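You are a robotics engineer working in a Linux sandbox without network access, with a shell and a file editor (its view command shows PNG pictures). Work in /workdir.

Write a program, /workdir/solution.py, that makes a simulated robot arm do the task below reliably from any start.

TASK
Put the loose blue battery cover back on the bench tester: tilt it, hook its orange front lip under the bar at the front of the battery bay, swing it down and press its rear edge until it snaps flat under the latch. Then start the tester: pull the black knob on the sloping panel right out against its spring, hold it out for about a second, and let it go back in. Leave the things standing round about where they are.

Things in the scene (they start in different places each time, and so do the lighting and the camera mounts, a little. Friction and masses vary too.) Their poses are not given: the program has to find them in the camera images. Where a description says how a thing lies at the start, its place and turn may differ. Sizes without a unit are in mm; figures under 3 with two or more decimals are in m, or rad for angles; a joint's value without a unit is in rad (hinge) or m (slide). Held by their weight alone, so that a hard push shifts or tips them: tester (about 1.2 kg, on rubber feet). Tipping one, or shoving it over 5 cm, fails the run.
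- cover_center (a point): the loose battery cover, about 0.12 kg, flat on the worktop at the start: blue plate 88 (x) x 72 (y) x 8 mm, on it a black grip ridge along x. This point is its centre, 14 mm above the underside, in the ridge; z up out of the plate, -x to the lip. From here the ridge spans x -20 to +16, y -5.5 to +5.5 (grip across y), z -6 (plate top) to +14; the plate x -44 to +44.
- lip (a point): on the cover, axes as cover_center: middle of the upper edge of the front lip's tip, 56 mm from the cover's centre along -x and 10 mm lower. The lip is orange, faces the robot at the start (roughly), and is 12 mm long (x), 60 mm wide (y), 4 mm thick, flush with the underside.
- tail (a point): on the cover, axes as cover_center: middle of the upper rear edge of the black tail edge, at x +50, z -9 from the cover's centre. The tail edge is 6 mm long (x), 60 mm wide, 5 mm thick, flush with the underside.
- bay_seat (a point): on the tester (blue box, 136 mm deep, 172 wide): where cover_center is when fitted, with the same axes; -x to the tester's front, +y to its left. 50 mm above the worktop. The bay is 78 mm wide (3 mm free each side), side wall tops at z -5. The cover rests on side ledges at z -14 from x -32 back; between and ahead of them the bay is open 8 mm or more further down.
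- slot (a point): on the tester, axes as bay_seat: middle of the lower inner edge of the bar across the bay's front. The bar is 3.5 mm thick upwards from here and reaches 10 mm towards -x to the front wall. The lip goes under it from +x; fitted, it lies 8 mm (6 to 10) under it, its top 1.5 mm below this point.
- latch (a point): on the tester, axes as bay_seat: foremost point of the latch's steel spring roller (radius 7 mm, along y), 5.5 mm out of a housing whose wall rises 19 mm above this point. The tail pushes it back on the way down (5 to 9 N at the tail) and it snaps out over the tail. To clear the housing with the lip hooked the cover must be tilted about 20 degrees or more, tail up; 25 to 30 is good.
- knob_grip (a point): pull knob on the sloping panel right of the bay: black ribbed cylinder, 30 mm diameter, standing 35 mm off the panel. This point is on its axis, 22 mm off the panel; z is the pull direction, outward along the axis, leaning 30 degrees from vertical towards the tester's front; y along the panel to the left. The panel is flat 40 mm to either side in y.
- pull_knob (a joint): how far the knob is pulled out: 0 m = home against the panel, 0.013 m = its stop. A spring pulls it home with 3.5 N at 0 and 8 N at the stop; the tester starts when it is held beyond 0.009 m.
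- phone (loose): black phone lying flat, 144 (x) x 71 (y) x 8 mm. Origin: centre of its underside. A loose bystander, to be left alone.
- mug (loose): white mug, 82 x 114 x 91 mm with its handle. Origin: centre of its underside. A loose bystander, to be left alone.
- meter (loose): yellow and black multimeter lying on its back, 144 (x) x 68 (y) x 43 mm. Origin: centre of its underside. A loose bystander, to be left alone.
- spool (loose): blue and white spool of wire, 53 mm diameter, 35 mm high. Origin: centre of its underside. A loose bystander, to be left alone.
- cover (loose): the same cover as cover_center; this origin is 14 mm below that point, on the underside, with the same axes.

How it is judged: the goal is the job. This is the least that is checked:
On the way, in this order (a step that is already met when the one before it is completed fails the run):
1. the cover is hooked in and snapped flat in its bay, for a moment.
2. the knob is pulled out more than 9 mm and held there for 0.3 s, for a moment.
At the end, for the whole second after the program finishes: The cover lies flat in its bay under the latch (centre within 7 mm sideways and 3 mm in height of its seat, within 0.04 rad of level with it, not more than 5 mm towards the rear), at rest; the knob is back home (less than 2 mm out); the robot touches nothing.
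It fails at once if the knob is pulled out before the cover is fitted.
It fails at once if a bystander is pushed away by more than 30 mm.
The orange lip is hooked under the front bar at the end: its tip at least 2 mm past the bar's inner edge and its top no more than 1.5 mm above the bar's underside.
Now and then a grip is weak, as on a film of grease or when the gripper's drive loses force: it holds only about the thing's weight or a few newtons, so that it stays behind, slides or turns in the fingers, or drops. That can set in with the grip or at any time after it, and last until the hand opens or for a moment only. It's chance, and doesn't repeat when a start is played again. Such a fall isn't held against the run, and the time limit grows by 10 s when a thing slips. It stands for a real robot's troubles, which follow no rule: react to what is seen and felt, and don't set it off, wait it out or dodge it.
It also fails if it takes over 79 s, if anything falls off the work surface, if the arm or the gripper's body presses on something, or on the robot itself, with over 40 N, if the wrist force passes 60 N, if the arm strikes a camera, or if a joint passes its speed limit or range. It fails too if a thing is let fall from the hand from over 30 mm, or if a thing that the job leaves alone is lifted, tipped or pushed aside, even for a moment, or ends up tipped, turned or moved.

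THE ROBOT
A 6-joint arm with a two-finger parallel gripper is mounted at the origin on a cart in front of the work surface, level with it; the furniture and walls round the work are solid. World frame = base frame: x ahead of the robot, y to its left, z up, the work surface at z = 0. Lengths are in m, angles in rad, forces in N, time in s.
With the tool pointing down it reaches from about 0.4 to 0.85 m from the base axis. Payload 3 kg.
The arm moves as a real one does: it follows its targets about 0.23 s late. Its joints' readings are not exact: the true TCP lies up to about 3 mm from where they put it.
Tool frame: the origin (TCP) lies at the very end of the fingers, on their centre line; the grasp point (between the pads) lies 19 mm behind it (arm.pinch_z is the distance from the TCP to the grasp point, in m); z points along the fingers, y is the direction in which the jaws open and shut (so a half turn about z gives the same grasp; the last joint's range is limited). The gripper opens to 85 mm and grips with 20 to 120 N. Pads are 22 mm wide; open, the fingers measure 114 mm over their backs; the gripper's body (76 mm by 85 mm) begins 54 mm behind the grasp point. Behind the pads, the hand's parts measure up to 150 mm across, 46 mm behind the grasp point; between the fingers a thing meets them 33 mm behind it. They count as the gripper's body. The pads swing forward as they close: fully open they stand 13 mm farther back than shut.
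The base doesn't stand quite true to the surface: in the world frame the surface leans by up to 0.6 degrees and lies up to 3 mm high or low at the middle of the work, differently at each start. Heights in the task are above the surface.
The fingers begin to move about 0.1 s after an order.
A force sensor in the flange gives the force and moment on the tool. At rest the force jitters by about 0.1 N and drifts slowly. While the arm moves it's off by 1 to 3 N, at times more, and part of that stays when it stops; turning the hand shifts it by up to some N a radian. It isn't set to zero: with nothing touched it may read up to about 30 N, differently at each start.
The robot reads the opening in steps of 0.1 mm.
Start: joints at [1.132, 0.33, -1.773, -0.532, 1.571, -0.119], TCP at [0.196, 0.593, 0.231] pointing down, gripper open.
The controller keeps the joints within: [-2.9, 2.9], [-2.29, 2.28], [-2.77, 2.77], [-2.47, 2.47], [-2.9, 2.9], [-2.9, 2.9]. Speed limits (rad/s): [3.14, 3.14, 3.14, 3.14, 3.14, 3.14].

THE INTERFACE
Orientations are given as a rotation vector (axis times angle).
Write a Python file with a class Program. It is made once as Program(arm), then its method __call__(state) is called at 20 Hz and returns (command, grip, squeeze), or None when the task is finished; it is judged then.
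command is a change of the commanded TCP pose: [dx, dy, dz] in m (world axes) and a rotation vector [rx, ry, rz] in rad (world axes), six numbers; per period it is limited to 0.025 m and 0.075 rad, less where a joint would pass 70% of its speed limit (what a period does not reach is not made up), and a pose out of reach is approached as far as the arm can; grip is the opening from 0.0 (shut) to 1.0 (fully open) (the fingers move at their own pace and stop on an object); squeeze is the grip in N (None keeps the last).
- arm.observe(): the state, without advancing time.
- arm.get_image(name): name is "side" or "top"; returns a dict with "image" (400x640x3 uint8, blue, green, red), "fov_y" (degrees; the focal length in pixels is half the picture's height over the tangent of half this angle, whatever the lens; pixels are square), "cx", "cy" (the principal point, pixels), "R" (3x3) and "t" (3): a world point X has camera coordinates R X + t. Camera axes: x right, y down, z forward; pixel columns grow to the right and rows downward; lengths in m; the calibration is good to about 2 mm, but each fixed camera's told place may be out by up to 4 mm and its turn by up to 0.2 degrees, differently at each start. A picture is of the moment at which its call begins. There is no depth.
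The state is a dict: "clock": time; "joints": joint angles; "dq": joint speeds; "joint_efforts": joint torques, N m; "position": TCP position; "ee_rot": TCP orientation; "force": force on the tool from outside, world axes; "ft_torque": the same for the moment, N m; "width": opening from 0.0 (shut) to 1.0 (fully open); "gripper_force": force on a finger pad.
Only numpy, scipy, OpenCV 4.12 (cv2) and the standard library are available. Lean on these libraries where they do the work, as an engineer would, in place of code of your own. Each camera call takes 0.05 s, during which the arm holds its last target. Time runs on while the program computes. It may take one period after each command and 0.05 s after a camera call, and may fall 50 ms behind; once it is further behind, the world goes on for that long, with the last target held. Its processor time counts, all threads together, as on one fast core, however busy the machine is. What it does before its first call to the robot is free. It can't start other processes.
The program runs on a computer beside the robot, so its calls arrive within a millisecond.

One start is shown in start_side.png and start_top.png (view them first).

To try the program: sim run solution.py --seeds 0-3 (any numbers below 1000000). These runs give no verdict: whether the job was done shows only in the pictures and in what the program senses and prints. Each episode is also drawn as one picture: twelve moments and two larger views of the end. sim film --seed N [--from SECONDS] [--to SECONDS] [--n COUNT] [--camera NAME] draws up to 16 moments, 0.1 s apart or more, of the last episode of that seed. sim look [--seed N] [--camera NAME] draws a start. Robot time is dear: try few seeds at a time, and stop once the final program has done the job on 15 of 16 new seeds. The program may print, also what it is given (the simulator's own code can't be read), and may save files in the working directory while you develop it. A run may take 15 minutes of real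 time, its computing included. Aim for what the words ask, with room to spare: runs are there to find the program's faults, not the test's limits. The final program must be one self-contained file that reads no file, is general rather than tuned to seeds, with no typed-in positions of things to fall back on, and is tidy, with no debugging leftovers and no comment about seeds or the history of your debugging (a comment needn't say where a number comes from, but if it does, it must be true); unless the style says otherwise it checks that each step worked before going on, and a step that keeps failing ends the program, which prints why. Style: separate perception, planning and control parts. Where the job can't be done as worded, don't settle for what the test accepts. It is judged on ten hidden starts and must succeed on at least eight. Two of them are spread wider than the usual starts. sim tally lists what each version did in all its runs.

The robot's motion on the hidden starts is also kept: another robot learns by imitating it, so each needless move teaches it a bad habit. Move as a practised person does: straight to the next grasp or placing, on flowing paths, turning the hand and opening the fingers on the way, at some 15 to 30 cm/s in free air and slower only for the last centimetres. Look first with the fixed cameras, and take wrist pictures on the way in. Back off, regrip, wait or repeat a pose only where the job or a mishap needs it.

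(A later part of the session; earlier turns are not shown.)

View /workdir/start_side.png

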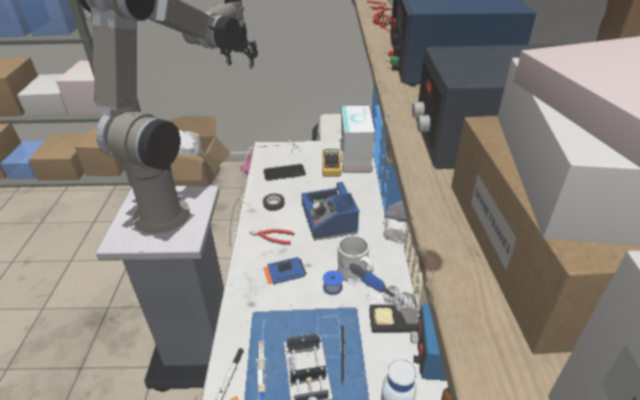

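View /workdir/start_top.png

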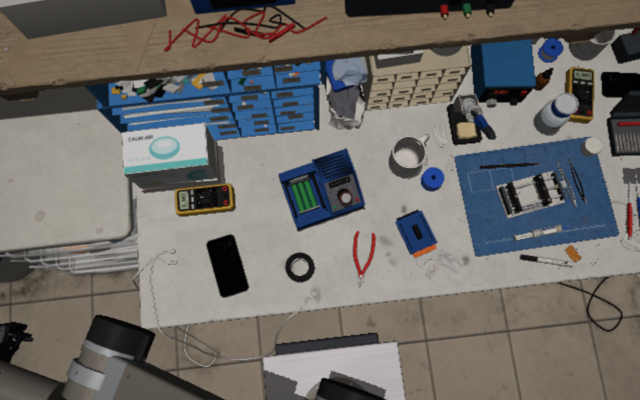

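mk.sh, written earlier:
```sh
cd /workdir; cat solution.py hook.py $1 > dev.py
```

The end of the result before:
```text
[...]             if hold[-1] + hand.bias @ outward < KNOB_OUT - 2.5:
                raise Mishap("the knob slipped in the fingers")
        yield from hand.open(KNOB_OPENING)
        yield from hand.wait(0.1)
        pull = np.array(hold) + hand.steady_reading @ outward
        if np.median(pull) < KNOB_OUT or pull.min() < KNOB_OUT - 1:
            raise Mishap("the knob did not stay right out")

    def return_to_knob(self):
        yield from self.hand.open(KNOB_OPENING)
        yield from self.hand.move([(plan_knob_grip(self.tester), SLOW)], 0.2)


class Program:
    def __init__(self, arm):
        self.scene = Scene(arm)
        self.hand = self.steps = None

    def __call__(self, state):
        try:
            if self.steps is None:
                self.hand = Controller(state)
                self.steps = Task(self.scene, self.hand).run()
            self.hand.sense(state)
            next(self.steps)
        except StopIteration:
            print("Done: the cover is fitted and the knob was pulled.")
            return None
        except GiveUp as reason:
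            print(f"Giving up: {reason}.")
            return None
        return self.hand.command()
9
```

```bash
cd /workdir; cat p1.py p2.py | diff - solution.py && cat solution.py; cat mk.sh hook.py inj.py
```

```text
"""Fit the battery cover on the bench tester, then pull the tester's start knob.

Parts, in order: geometry, perception, planning, control, and the task that joins them.
Lengths are in m and angles in rad; shapes and clearances are written in mm (times MM).
"""
from collections import deque, namedtuple
from copy import copy

import cv2
import numpy as np
from scipy.interpolate import BPoly
from scipy.spatial.transform import Rotation

cv2.setNumThreads(1)


class Mishap(Exception):
    """A step did not work, but may be tried again."""


class GiveUp(Exception):
    """The job cannot be finished."""


# ======================================================================== geometry

MM = 1e-3
DEG = np.pi / 180
X, Y, Z = np.eye(3)


def rot(vector):
    return Rotation.from_rotvec(vector).as_matrix()


def rotvec(matrix):
    return Rotation.from_matrix(matrix).as_rotvec()


class Pose:
    """A rigid transform: position p and rotation matrix R."""

    def __init__(self, p=(0, 0, 0), R=np.eye(3)):
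        self.p, self.R = np.array(p, float), R

    def __mul__(self, other):
        return Pose(self.apply(other.p), self.R @ other.R)

    def apply(self, points):
        return np.asarray(points) @ self.R.T + self.p

    def inv(self):
        return Pose(-self.R.T @ self.p, self.R.T)

    def moved(self, shift=(0, 0, 0), turn=(0, 0, 0)):
        """Shifted, and turned about its own origin, both in the parent's axes."""
        return Pose(self.p + shift, rot(turn) @ self.R)

    def at_height(self, z):
        return Pose([*self.p[:2], z], self.R)

    def levelled(self, z):
        return Pose([*self.p[:2], z], rot(np.arctan2(self.R[1, 0], self.R[0, 0]) * Z))

    @property
    def tilt(self):
        """How far the x axis points upward (for the cover: tail up)."""
        return np.arcsin(self.R[2, 0])


def offset(x=0.0, y=0.0, z=0.0, tilt=0.0):
    """A pose given in mm, its x axis raised by tilt."""
    return Pose(np.array([x, y, z]) * MM, rot(-tilt * Y))


# The cover's frame is cover_center, the tester's frame is bay_seat.
LIP = offset(-56, 0, -10)
COVER_HEIGHT = 14 * MM
SEAT_HEIGHT = 50 * MM
PANEL_SLOPE = 30 * DEG
KNOB_FOOT = offset(-25.7, -86, 13.1, PANEL_SLOPE)     # z is the pull direction
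POINT_DOWN = Pose(R=np.diag([1.0, -1.0, -1.0]))       # tool axes for a grasp from +z


def hand_pose(state):
    return Pose(state["position"], rot(state["ee_rot"]))


def cover_with_lip_at(tester, x, z, tilt):
    return tester * offset(x, 0, z, tilt) * LIP.inv()


def lip_in_bay(tester, cover):
    x, y, z = (tester.inv() * cover * LIP).p / MM
    return -62 < x < -40 and abs(y) < 10 and z < -7


# ====================================================================== perception

Face = namedtuple("Face", "corners normal paint")


def patch(paint, corners, frame=Pose()):
    """A face from its corners in mm, anticlockwise as seen from outside."""
    corners = frame.apply(np.array(corners, float) * MM)
    return [Face(corners, np.cross(corners[1] - corners[0], corners[2] - corners[1]), paint)]


def prism(paint, base, rise, frame=Pose()):
    """The faces of a convex prism whose base is anticlockwise as seen from its top."""
    base = np.array(base, float)
    top = base + rise
    sides = [[base[i - 1], base[i], top[i], top[i - 1]] for i in range(len(base))]
    return [face for c in [base[::-1], *sides, top] for face in patch(paint, c, frame)]


def rectangle(x0, x1, y0, y1, z):
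    return [(x0, y0, z), (x1, y0, z), (x1, y1, z), (x0, y1, z)]


def disc(radius, z):
    return [(radius * np.cos(a), radius * np.sin(a), z) for a in np.arange(10) * np.pi / 5]


def box(paint, x0, x1, y0, y1, z0, z1):
    return prism(paint, rectangle(x0, x1, y0, y1, z0), (0, 0, z1 - z0))


# Faces are listed in the order in which they are drawn, for a view from above or the right.
CONSOLE = (
    prism("console", [(x, -129, z) for x, z in
                      [(-64, -44), (-64, -9), (10.5, 34), (72, 34), (72, -44)]], (0, 86, 0))
    + patch("panel", rectangle(-35, 39, -36, 36, 0), KNOB_FOOT)
    + patch("black", rectangle(22, 37, -26, 26, 0), KNOB_FOOT)
    + prism("black", disc(15.4, 0), (0, 0, 35), KNOB_FOOT)
    + patch("cap", disc(13, 35.5), KNOB_FOOT))
TESTER = (
    box("blue", -64, 72, -43, 43, -44, -40)
    + [f for y in (-16, 0, 16) for f in patch("green", rectangle(-28, 44, y - 6.5, y + 6.5, -26))]
    + patch("steel", rectangle(-32, -28, -28, 28, -22))
    + box("blue", -64, 72, 39, 43, -40, -5) + box("blue", 52, 72, -39, 39, -40, -5)
    + box("black", -32, 52, 33, 39, -40, -14) + box("black", -32, 52, -39, -33, -40, -14)
    + patch("steel", rectangle(46.5, 52, -24, 24, 0))
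    + box("blue", -64, -58, -39, 39, -40, -8.5) + box("blue", -64, -48, -39, 39, -8.5, -5)
    + box("blue", -64, 72, -43, -39, -40, -5) + box("blue", 52, 72, -43, 43, -5, 14)
    + CONSOLE)
COVER, HOOKED_COVER = (     # when it is hooked, the bar hides most of the lip
    box("blue", -44, 44, -36, 36, -14, -10)
    + box("orange", lip_end, -44, -30, 30, -14, -10) + box("black", 44, 50, -30, 30, -14, -9)
    + box("blue", -44, 44, -36, 36, -10, -6)
    + [f for y in (-28, 28) for f in patch("black", rectangle(-34, 34, y - 0.7, y + 0.7, -6))]
    + box("black", -20, 16, -5.5, 5.5, -6, 14) for lip_end in (-56, -47))
# A generous outline of the hand and wrist in the tool frame, for masking them out.
HAND = (box("", -14, 14, -18, 18, -45, 0) + box("", -21, 21, -40, 40, -65, -36)
        + box("", -21, 21, -68, 68, -110, -60) + prism("", disc(43, -190), (0, 0, 105))
        + prism("", disc(36, -280), (0, 0, 90)) + box("", -200, 0, -40, 40, -265, -190))

BLUR = {"top": 0.6, "side": 1.0}     # softness of each camera's picture, pixels
GAMMA = {"top": 1.0, "side": 2.2}    # the side camera blurs light, the top one grey levels
SUBPIXELS = 4
FACE_STIFFNESS = 2000.0              # holds the brightness of barely seen faces at 1
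OUTLIER = 24.0                       # colour error at which a pixel's weight is halved


class View:
    """A picture with its camera, the scenery behind what is sought, and what hides it."""

    def __init__(self, name, shot, shift=np.zeros(3)):
        self.name, self.image = name, shot["image"]
        self.R = np.array(shot["R"])
        self.eye = shift - self.R.T @ shot["t"]
        self.size = np.array(self.image.shape[1::-1])
        self.focal = self.size[1] / 2 / np.tan(shot["fov_y"] * DEG / 2)
        self.centre = np.array([shot["cx"], shot["cy"]])
        self.backdrop = None
        self.hidden = np.zeros(self.image.shape[:2], np.uint8)

    def features(self, image):
        """Two hue channels and the brightness, on the scale on which the camera blurs, and
        for each pixel about the factor that turns a difference in them into grey levels."""
        gamma = GAMMA[self.name]
        level = (image.astype(np.float32) / 128) ** gamma
        stretch = (level.mean(2) + 0.5) ** (1 / gamma - 1)
        b, g, r = cv2.split(level * 128 / gamma)
        return cv2.merge([b - r, g - (b + r) / 2, 0.22 * (b + g + r)]), stretch

    def project(self, points):
        local = (points - self.eye) @ self.R.T
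        return self.centre + self.focal * local[..., :2] / local[..., 2:]

    def on_plane(self, pixels, z):
        rays = np.c_[(pixels - self.centre) / self.focal, np.ones(len(pixels))] @ self.R
        return self.eye + rays * (z - self.eye[2]) / rays[:, 2:]

    def outline(self, faces, pose):
        """Mask of the pixels that a shape covers."""
        mask = np.zeros_like(self.hidden)
        for face in faces:
            corners = self.project(pose.apply(face.corners))
            cv2.fillConvexPoly(mask, np.round(corners).astype(np.int32), 1)
        return mask

    def without(self, faces, pose):
        """The same view with what a shape covers left out."""
        view = copy(self)
        view.hidden = self.hidden | self.outline(faces, pose)
        return view


def draw(view, faces, pose, corner, width, height):
    """The share of each pixel in a window that each visible face covers (0: none of them)."""
    eye = pose.inv().apply(view.eye)
    shown = [f for f in faces if f.normal @ (eye - f.corners[0]) > 0]
    labels = np.zeros((height * SUBPIXELS, width * SUBPIXELS), np.uint8)
    for label, face in enumerate(shown, 1):
        corners = (view.project(pose.apply(face.corners)) - corner + 0.5) * SUBPIXELS - 0.5
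        cv2.fillConvexPoly(labels, np.round(corners * 16).astype(np.int32), label, shift=4)
    count = len(shown) + 1
    pixel = np.arange(height * width).reshape(height, width)
    pixel = pixel.repeat(SUBPIXELS, 0).repeat(SUBPIXELS, 1)
    share = np.bincount((pixel * count + labels).ravel(), minlength=height * width * count)
    share = share.astype(np.float32).reshape(height, width, count) / SUBPIXELS ** 2
    return cv2.GaussianBlur(share, (0, 0), BLUR[view.name]), shown


Match = namedtuple("Match", "hessian gradient gain quality colours")
Candidate = namedtuple("Candidate", "gain faces pose top")


def local_light(seen, expected, trust):
    """How much brighter than expected the picture is round each pixel (below 1 in a shadow)."""
    sums = np.dstack([(seen * expected).sum(2), (expected ** 2).sum(2)]) * trust[..., None]
    sums = cv2.GaussianBlur(sums, (0, 0), 2.0) + 20
    return (sums[..., :1] / sums[..., 1:]).clip(0.25, 2.5)


def match(view, faces, pose):
    """Compare a shape drawn at a pose with the picture, its colours being fitted too.

    Gives the Gauss-Newton terms for a shift and turn of the pose, how much better the drawing
    explains the picture than the scenery alone does, the share of the shape that agrees with
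    the picture, and the colour found for each paint.
    """
    points = pose.apply(np.vstack([f.corners for f in faces]))
    pixels = view.project(points)
    low = np.clip(pixels.min(0).astype(int) - 4, 0, view.size - 8)
    high = np.clip(pixels.max(0).astype(int) + 6, low + 8, view.size)
    width, height = high - low
    window = np.s_[low[1]:high[1], low[0]:high[0]]
    share, shown = draw(view, faces, pose, low, width, height)
    behind, own = share[..., :1], share[..., 1:].reshape(width * height, -1)
    visible = view.hidden[window] == 0
    used = cv2.dilate((behind < 0.5).astype(np.uint8), np.ones((7, 7))) * visible
    seen, stretch = view.features(view.image[window])
    outside = ((behind[..., 0] > 0.96) & visible).astype(np.float32)
    if view.backdrop is None:     # carry the surroundings inward
        around = np.dstack([seen, np.ones_like(outside)]) * outside[..., None]
        around = cv2.GaussianBlur(around, (0, 0), 1.5) + 1e-4 * around.mean((0, 1)) + 1e-9
        scenery = around[..., :3] / around[..., 3:]
    else:
        scenery = view.features(view.backdrop[window])[0]
        scenery *= local_light(seen, scenery, outside * used)

    def agreement(error):
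        return 1 / (1 + (error ** 2).sum(2) * (stretch / OUTLIER) ** 2)

    # Each paint has one colour, each face a brightness, and shadows may lie across the blue.
    paints = sorted({f.paint for f in shown})
    painted = np.array([[f.paint == p for p in paints] for f in shown], np.float32)
    wanted = seen - behind * scenery
    weight = used * stretch ** 2
    weighted = (own * weight.reshape(-1, 1)).T
    overlap, observed = weighted @ own, weighted @ wanted.reshape(-1, 3)
    brightness = np.ones(len(shown))
    for _ in range(3):
        mix = painted * brightness[:, None]
        colours = np.linalg.solve(mix.T @ overlap @ mix + 0.1 * np.eye(len(paints)), mix.T @ observed)
        tints = painted @ colours
        brightness = np.linalg.solve(overlap * (tints @ tints.T) + FACE_STIFFNESS * np.eye(len(shown)),
                                     (observed * tints).sum(1) + FACE_STIFFNESS).clip(0.2, 2)
    drawing = (own @ (tints * brightness[:, None]).astype(np.float32)).reshape(seen.shape)
    blue = (own @ painted[:, paints.index("blue")]).reshape(height, width)
    light = local_light(wanted, drawing, (blue > 0.85) * weight)
    light = 1 + (light - 1) * (blue[..., None] + 0.01) / (1.01 - behind)
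    error = wanted - light * drawing
    fit = agreement(error)
    root_weight = np.sqrt(weight * fit)[..., None]

    # The drawing's change with the pose: its gradients times an affine image flow.
    du, dv = [((light * g[..., :3] + g[..., 3:] * scenery) * root_weight).reshape(-1, 3)
              for g in np.gradient(np.dstack([drawing, behind]), axis=(1, 0))]
    grid = np.c_[np.mgrid[:height, :width][::-1].reshape(2, -1).T + low, np.ones(len(own))]
    to_affine = np.linalg.pinv(np.c_[pixels, np.ones(len(pixels))])
    jacobian = []
    for twist in np.eye(6) * 1e-4:
        nudged = points + twist[:3] + np.cross(twist[3:], points - pose.p)
        flow = (grid @ (to_affine @ (view.project(nudged) - pixels) / 1e-4)).astype(np.float32)
        jacobian.append(-(du * flow[:, :1] + dv * flow[:, 1:]).ravel())
    jacobian = np.array(jacobian)
    inside = used * (1 - behind[..., 0])
    return Match(jacobian @ jacobian.T, jacobian @ (error * root_weight).ravel(),
                 gain=(used * (fit - agreement(seen - scenery))).sum(),
                 quality=(inside * fit).sum() / (inside.sum() + 1),
                 colours=dict(zip(paints, colours)))


# The ways in which a fitted pose may move: rows of (shift, turn) in the shape's own axes.
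SIDEWAYS = np.eye(6)[[0, 1]]
ON_WORKTOP = np.eye(6)[[0, 1, 5]]
IN_FINGERS = np.eye(6)[[0, 1, 2, 4]]
SHIFTED = np.eye(6)[[0, 1, 2]]
FREE = np.eye(6)
DAMPING = np.diag([1e7] * 3 + [1e4] * 3)


def refine(views, faces, pose, freedom, carriers=None):
    """One Gauss-Newton step. With carriers, pose is relative to one of them in each view."""
    hessian, gradient, matches = DAMPING.copy(), np.zeros(6), []
    for view, carrier in zip(views, carriers or [Pose()] * len(views)):
        placed = carrier * pose
        found = match(view, faces, placed)
        to_world = np.kron(np.eye(2), placed.R)
        hessian += to_world.T @ found.hessian @ to_world
        gradient += to_world.T @ found.gradient
        matches.append(found)
    step = freedom.T @ np.linalg.solve(freedom @ hessian @ freedom.T, freedom @ gradient)
    return pose * Pose(1.4 * step[:3], rot(1.4 * step[3:])), matches


def fit_pose(views, faces, pose, freedom, carriers=None, steps=12):
    """Refine a pose until it comes to rest."""
    for _ in range(steps):
        before = pose
        pose, matches = refine(views, faces, pose, freedom, carriers)
        change = before.inv() * pose
        if np.linalg.norm(change.p) + 0.05 * np.linalg.norm(rotvec(change.R)) < 0.15 * MM:
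            break
    return pose, matches


def total_gain(matches):
    return sum(found.gain for found in matches)


def best_fit(views, faces, starts, freedom, carriers=None):
    """Fit from whichever of several starting poses does best in a short trial."""
    trials = [fit_pose(views, faces, start, freedom, carriers, steps=2) for start in starts]
    pose, _ = max(trials, key=lambda trial: total_gain(trial[1]))
< truncated lines 349-763 >
...yield from self.follow(trajectory(self.target, legs, rounding), stop))

    def retrace(self, targets):
        """Go back along a path from where the hand is."""
        here = np.argmin([np.linalg.norm(pose.p - self.pose.p) for pose in targets])
        yield from self.follow(targets[here::-1])

    def settle(self, tolerance, stop=lambda: False):
        """Let the arm catch up with its target; as with move, False if it was stopped."""
        yield from self.wait(0.5, lambda: stop()
                             or np.linalg.norm(self.pose.p - self.target.p) < tolerance)
        if stop():
            self.target = self.pose
        return not stop()

    def arrive(self, legs, tolerance, rounding=0.3, stop=lambda: False):
        return ((yield from self.move(legs, rounding, stop))
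                and (yield from self.settle(tolerance, stop)))

    def close(self, squeeze):
        self.opening, self.squeeze = 0.0, squeeze
        yield from self.wait(0.6, lambda: self.state["gripper_force"] > 0.7 * squeeze)

    def open_after(self, seconds, opening):
        self.opening_due = (self.state["clock"] + seconds, opening)

    def open(self, opening):
        self.opening = opening
        yield from self.wait(0.6, lambda: self.gap > opening - 6 * MM)
        self.readings.clear()     # the load that has just been let go is no bump
        self.readings.append(self.state["force"])


# ============================================================================ task

ATTEMPTS = 5
RIDGE_OPENING, LOOSE_OPENING, KNOB_OPENING = 36 * MM, 24 * MM, 50 * MM
RIDGE_SQUEEZE, KNOB_SQUEEZE = 60.0, 40.0     # N
BLOCKED, LATCH_PASSED, PRESSED_HOME = 6.5, 15.0, 13.0     # N
KNOB_OUT = 7.0     # N: the spring's pull with the knob 10 mm out


class Task:
    """The steps of the job. Each checks its outcome and raises Mishap if it went wrong."""

    def __init__(self, scene, hand):
        self.scene, self.hand = scene, hand
        self.cover = self.spare_place = scene.survey()
        self.hooked = False           # the cover lies hooked in the bay, ready to be pressed
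        self.jammed = False           # pressing it as it lies has failed
        self.picked = None            # the cover in the tool frame, as picked up
        self.held = None              # the same, as last seen
        self.drift = np.zeros(3)      # from where the cameras put the tester to where the arm does

    @property
    def tester(self):
        """The tester in the arm's own coordinates."""
        return self.scene.tester.moved(self.drift)

    def run(self):
        yield from self.persist("fit the cover", self.fit_cover, self.recover_cover)
        yield from self.persist("pull the knob", self.pull_knob, self.return_to_knob)
        yield from self.hand.arrive([(self.hand.target * offset(z=-50), BRISK)], 5 * MM)

    @staticmethod
    def persist(what, step, recover):
        for attempt in range(ATTEMPTS):
            try:
                if attempt:
                    yield from recover()
                return (yield from step(retry=attempt > 0))
            except Mishap as mishap:
                print(f"Attempt {attempt + 1} to {what}: {mishap}.")
        raise GiveUp(f"could not {what} in {ATTEMPTS} attempts")

    def holding_ridge(self):
        return 5 * MM < self.hand.gap < 15 * MM

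    def fit_cover(self, retry):
        if self.hooked:
            self.hand.opening = LOOSE_OPENING
            to_rear_edge = plan_reach(self.hand.target, press_pose(self.tester, 18 * MM))
        else:
            if not self.holding_ridge():
                yield from self.pick()
                yield from self.carry()
            yield from self.align(retry)
            yield from self.hook()
            to_rear_edge = [(press_pose(self.tester, 18 * MM), 0.09)]
        yield from self.press(to_rear_edge)
        yield from self.go_to_knob()

    def pick(self):
        hand, grasp = self.hand, plan_grasp(self.scene.tester)
        goal = self.cover * grasp
        if self.cover.R[2, 2] < np.cos(50 * DEG) or self.cover.R[0, 0] < np.cos(120 * DEG):
            raise GiveUp("the cover lies so that the hand cannot take it")
        hand.opening = RIDGE_OPENING
        if not (yield from hand.arrive(plan_reach(hand.target, goal), 3 * MM, 0.4, hand.bumped)):
            short = np.linalg.norm(hand.pose.p - goal.p)
            yield from hand.arrive([(hand.target * offset(z=-3), SLOW)], MM, 0.1)
            if short > 7 * MM:
                raise Mishap("the hand touched something on the way to the cover")
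        yield from hand.close(RIDGE_SQUEEZE)
        if not self.holding_ridge():
            raise Mishap("the fingers missed the ridge")
        across = self.cover.R[:, 1]     # the fingers have centred the ridge between them
        self.cover = self.cover.moved(across * (across @ (hand.pose.p - self.cover.p)))
        self.held = self.picked = hand.pose.inv() * self.cover
        self.hooked = self.jammed = False

    def carry(self):
        path = plan_carry(self.scene.tester, self.cover, self.held)
        if not (yield from self.hand.arrive(path, 12 * MM, 0.55, lambda: not self.holding_ridge())):
            raise Mishap("the cover slipped out of the fingers")

    def align(self, nudged):
        """See the held cover against the bay: this takes out camera error, arm error and slip."""
        seen = self.scene.held_cover(self.picked, nudged)
        yield
        if not self.holding_ridge():
            raise Mishap("the cover slipped out of the fingers")
        tester = self.scene.tester
        if (seen is None or abs((self.picked.inv() * seen).tilt) > 10 * DEG
                or not comfortable(way_in(tester)[-1][0] * seen.inv(), margin=0)):
            yield from self.set_down(seen or self.held)
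            raise Mishap("the cover had turned in the fingers")
        error = tester.R.T @ self.hand.pose.R @ (self.picked.p - seen.p)
        limit = np.array([4, 12, 3]) * MM     # more than this, along the pads, is slip
        self.drift = tester.R @ np.clip(error, -limit, limit)
        self.held = seen

    def set_down(self, held):
        hand = self.hand
        path = plan_set_down(self.spare_place, held)
        yield from hand.arrive(path, 2 * MM, 0.5, lambda: hand.bumped() or not self.holding_ridge())
        self.cover = self.spare_place
        yield from hand.open(RIDGE_OPENING)

    def hook(self):
        hand, tester = self.hand, self.scene.tester
        targets = trajectory(hand.target, plan_hook(tester, self.held), 0.3)

        def lip(tool):
            return tester.inv() * tool * self.held * LIP

        def trouble():
            return np.linalg.norm(hand.force) > BLOCKED or not self.holding_ridge()

        # The joints stick a little, so the plate goes between the walls only once it is centred.
        entry = next(i for i, target in enumerate(targets) if lip(target).p[2] < 0)
        hand.tare()
        yield from hand.follow(targets[:entry], trouble)
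        yield from hand.wait(0.8, lambda: abs(lip(hand.pose).p[1]) < 1.6 * MM or trouble())
        if (yield from hand.follow(targets[entry:], trouble)):
            yield from hand.settle(4 * MM, trouble)
        if not self.holding_ridge():
            raise Mishap("the cover slipped out of the fingers")
        if lip(hand.pose).p[0] > -51.5 * MM or lip(hand.pose).tilt > 23 * DEG:
            yield from hand.retrace(targets)
            yield from hand.settle(5 * MM)
            raise Mishap("the cover caught on its way in")
        yield from hand.open(LOOSE_OPENING)
        if not self.scene.tail_is_down(self.scene.view("side")[0]):
            raise Mishap("the lip is not under the bar")

    def press(self, to_rear_edge):
        """Push the rear edge past the latch, then gently on until the cover is felt to lie flat."""
        hand = self.hand
        if not (yield from hand.move(to_rear_edge, 0.25, hand.bumped)):
            raise Mishap("the hand touched something on the way to the rear edge")
        hand.tare()
        if (yield from hand.move([(press_pose(self.tester, 4 * MM), 0.017)], 0.1,
                                 lambda: hand.force[2] > LATCH_PASSED)):
            yield from hand.move([(press_pose(self.tester, -9 * MM), 0.008)], 0.05,
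                                 lambda: hand.force[2] > PRESSED_HOME)
        height = hand.pose.p[2] - press_pose(self.tester, 0).p[2]
        if abs(height) > 7 * MM:
            self.jammed = True
            raise Mishap("the cover did not go flat under the latch")
        self.drift[2] += height

    def go_to_knob(self):
        """Go to the knob, and look at the cover as the hand uncovers it."""
        hand = self.hand
        grip = plan_knob_grip(self.tester)
        hand.open_after(0.45, KNOB_OPENING)

        def touched():
            return np.linalg.norm(hand.pose.p - grip.p) < 0.05 and hand.bumped()

        if not (yield from hand.move(plan_to_knob(hand.target, grip), 0.3, touched)):
            raise Mishap("the hand touched something on the way to the knob")
        if not self.scene.square_in_bay(self.scene.view("top")[0]):
            raise Mishap("the cover is not at its seat")

    def recover_cover(self):
        """Unless it is still in the hand, find where the cover lies now."""
        hand = self.hand
        if self.holding_ridge():
            return
        yield from hand.open(max(RIDGE_OPENING, hand.opening))
        cover = None
        if self.cover.p[2] < COVER_HEIGHT + MM and np.hypot(*(hand.pose.p - self.cover.p)[:2]) < 0.025:
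            cover = self.scene.cover_left_at(self.cover)
        if cover is None:
            yield from hand.arrive(plan_out_of_view(hand.target, self.scene.tester), 20 * MM, 0.5)
            cover, self.hooked = self.scene.search(may_be_hooked=not self.jammed)
        self.cover = cover

    def pull_knob(self, retry):
        """Pull, hold and let go. The drop in force on letting go tells how far out the knob was."""
        hand, outward = self.hand, (self.tester * KNOB_FOOT).R[:, 2]
        yield from hand.settle(2 * MM)
        hand.tare()
        yield from hand.close(KNOB_SQUEEZE)
        if not 22 * MM < hand.gap < 34 * MM:
            raise Mishap("the fingers missed the knob")
        yield from hand.arrive([(hand.target.moved(outward * KNOB_PULL), 0.025)], MM, 0.2)
        hold = []
        while len(hold) < 1 / PERIOD:
            yield
            hold.append(-hand.steady_reading @ outward)
            if hold[-1] + hand.bias @ outward < KNOB_OUT - 2.5:
                raise Mishap("the knob slipped in the fingers")
        yield from hand.open(KNOB_OPENING)
        yield from hand.wait(0.1)
        pull = np.array(hold) + hand.steady_reading @ outward
        if np.median(pull) < KNOB_OUT or pull.min() < KNOB_OUT - 1:
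            raise Mishap("the knob did not stay right out")

    def return_to_knob(self):
        yield from self.hand.open(KNOB_OPENING)
        yield from self.hand.move([(plan_knob_grip(self.tester), SLOW)], 0.2)


class Program:
    def __init__(self, arm):
        self.scene = Scene(arm)
        self.hand = self.steps = None

    def __call__(self, state):
        try:
            if self.steps is None:
                self.hand = Controller(state)
                self.steps = Task(self.scene, self.hand).run()
            self.hand.sense(state)
            next(self.steps)
        except StopIteration:
            print("Done: the cover is fitted and the knob was pulled.")
            return None
        except GiveUp as reason:
            print(f"Giving up: {reason}.")
            return None
        return self.hand.command()
cd /workdir; cat solution.py hook.py $1 > dev.py

import pickle as _pk
np.set_printoptions(precision=2,suppress=True,linewidth=170)
_T=['']; _IM=[]; _LOG=[]
def mark(t): _T[0]=t
def snap(p,tag):
    for n in ('top','side'): p.scene.arm.get_image(n)
class _Arm:
    def __init__(s,a): s.a=a; s.pinch_z=a.pinch_z
    def observe(s): return s.a.observe()
    def get_image(s,n):
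        st=s.a.observe(); im=s.a.get_image(n); _IM.append((_T[0],n,st,im)); return im
_P=Program
class Program(_P):
    def __init__(s,arm): super().__init__(_Arm(arm))
    def __call__(s,st):
        try: r=super().__call__(st)
        except BaseException:
            s._dump(); raise
        _LOG.append((_T[0],st,s.hand.sent.p,s.hand.sent.R,s.hand.bias,s.hand.opening))
        if r is None: s._dump()
        return r
    def _dump(s):
        k='%.5f'%_IM[0][3]['t'][0]; print('key',k)
        _pk.dump((_LOG,_IM,s.scene.tester.p,s.scene.tester.R),open('/workdir/ex/r_%s.pkl'%k,'wb'))
def _wrapgen(name):
    f=getattr(Task,name)
    def g(s,*a,**k):
        mark(name);t0=s.hand.state['clock'];n0=len(_LOG)
        try: return (yield from f(s,*a,**k))
        finally:
            L=_LOG[n0:];x=''
            if name=='hook' and L: F=np.array([s.scene.tester.R.T@(l[1]['force']-l[4]) for l in L]);x='Fmax %s Fmin %s'%(F.max(0),F.min(0))
            if name in('align','press'): x='drift %s'%(s.scene.tester.R.T@s.drift/MM)
            if name=='pick': x='tester %s %.0f cover %s lean %.0f'%(s.scene.tester.p/MM,np.arcsin(s.scene.tester.R[1,0])/DEG,s.cover.p/MM,-plan_grasp(s.scene.tester).tilt/DEG)
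            if name=='pull_knob' and len(L)>12: o=(s.tester*KNOB_FOOT).R[:,2];x='pull %.1f (pre-tare %.1f)'%((L[-1][1]['force']-L[-10][1]['force'])@o,(L[-1][4]-L[-10][1]['force'])@o)
            if x: print(' %s %.1f-%.1f %s'%(name,t0,s.hand.state['clock'],x))
    setattr(Task,name,g)
for _n in 'pick carry align hook press go_to_knob recover_cover pull_knob return_to_knob'.split():_wrapgen(_n)
_bf=best_fit
_SC=[]
def best_fit(views,faces,starts,freedom,carriers=None):
    p,m=_bf(views,faces,starts,freedom,carriers);d=starts[0].inv()*p
    print('  fit held',d.p/MM,'%.1f'%(d.tilt/DEG),[(int(x.gain),round(float(x.quality),2)) for x in m]);return p,m
# fault injection: the fingers are opened behind the program's back, and it is told they shut on nothing
_PLAN={'0.00783':('carry',.30),'0.01823':('carry',1.55),'0.02058':('carry',1.2),'-0.01259':('hook',.95),'0.04285':('pull_knob',1.2),'0.00124':('hook',.2),'0.01422':('carry',1.85),'0.02049':('carry',1.0)}
_Q=Program
class Program(_Q):
    t0=None;on=False;used=False
    def __call__(s,st):
        if s.on and s.t1+.15<st['clock'] and _T[0]!='pull_knob': st=dict(st,width=0.,gripper_force=0.)
        r=super().__call__(st)
        if r is None:return r
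        tag,dt=_PLAN.get('%.5f'%_IM[0][3]['t'][0],('',0))
        if _T[0]==tag and s.t0 is None:s.t0=st['clock']
        if s.t0 and not s.used and st['clock']>=s.t0+dt:s.on=s.used=True;s.t1=st['clock'];print('INJECT',tag,st['clock'],st['position'])
        if s.on and r[1]>0:s.on=False
        return (r[0],(34 if tag=='pull_knob' else 16)/85,r[2]) if s.on else r
_s=Scene.search
def search(s,**k):
    c,h=_s(s,**k);d=s.tester.inv()*c;print('  search',h,d.p/MM,rotvec(d.R)/DEG);return c,h
Scene.search=search
```

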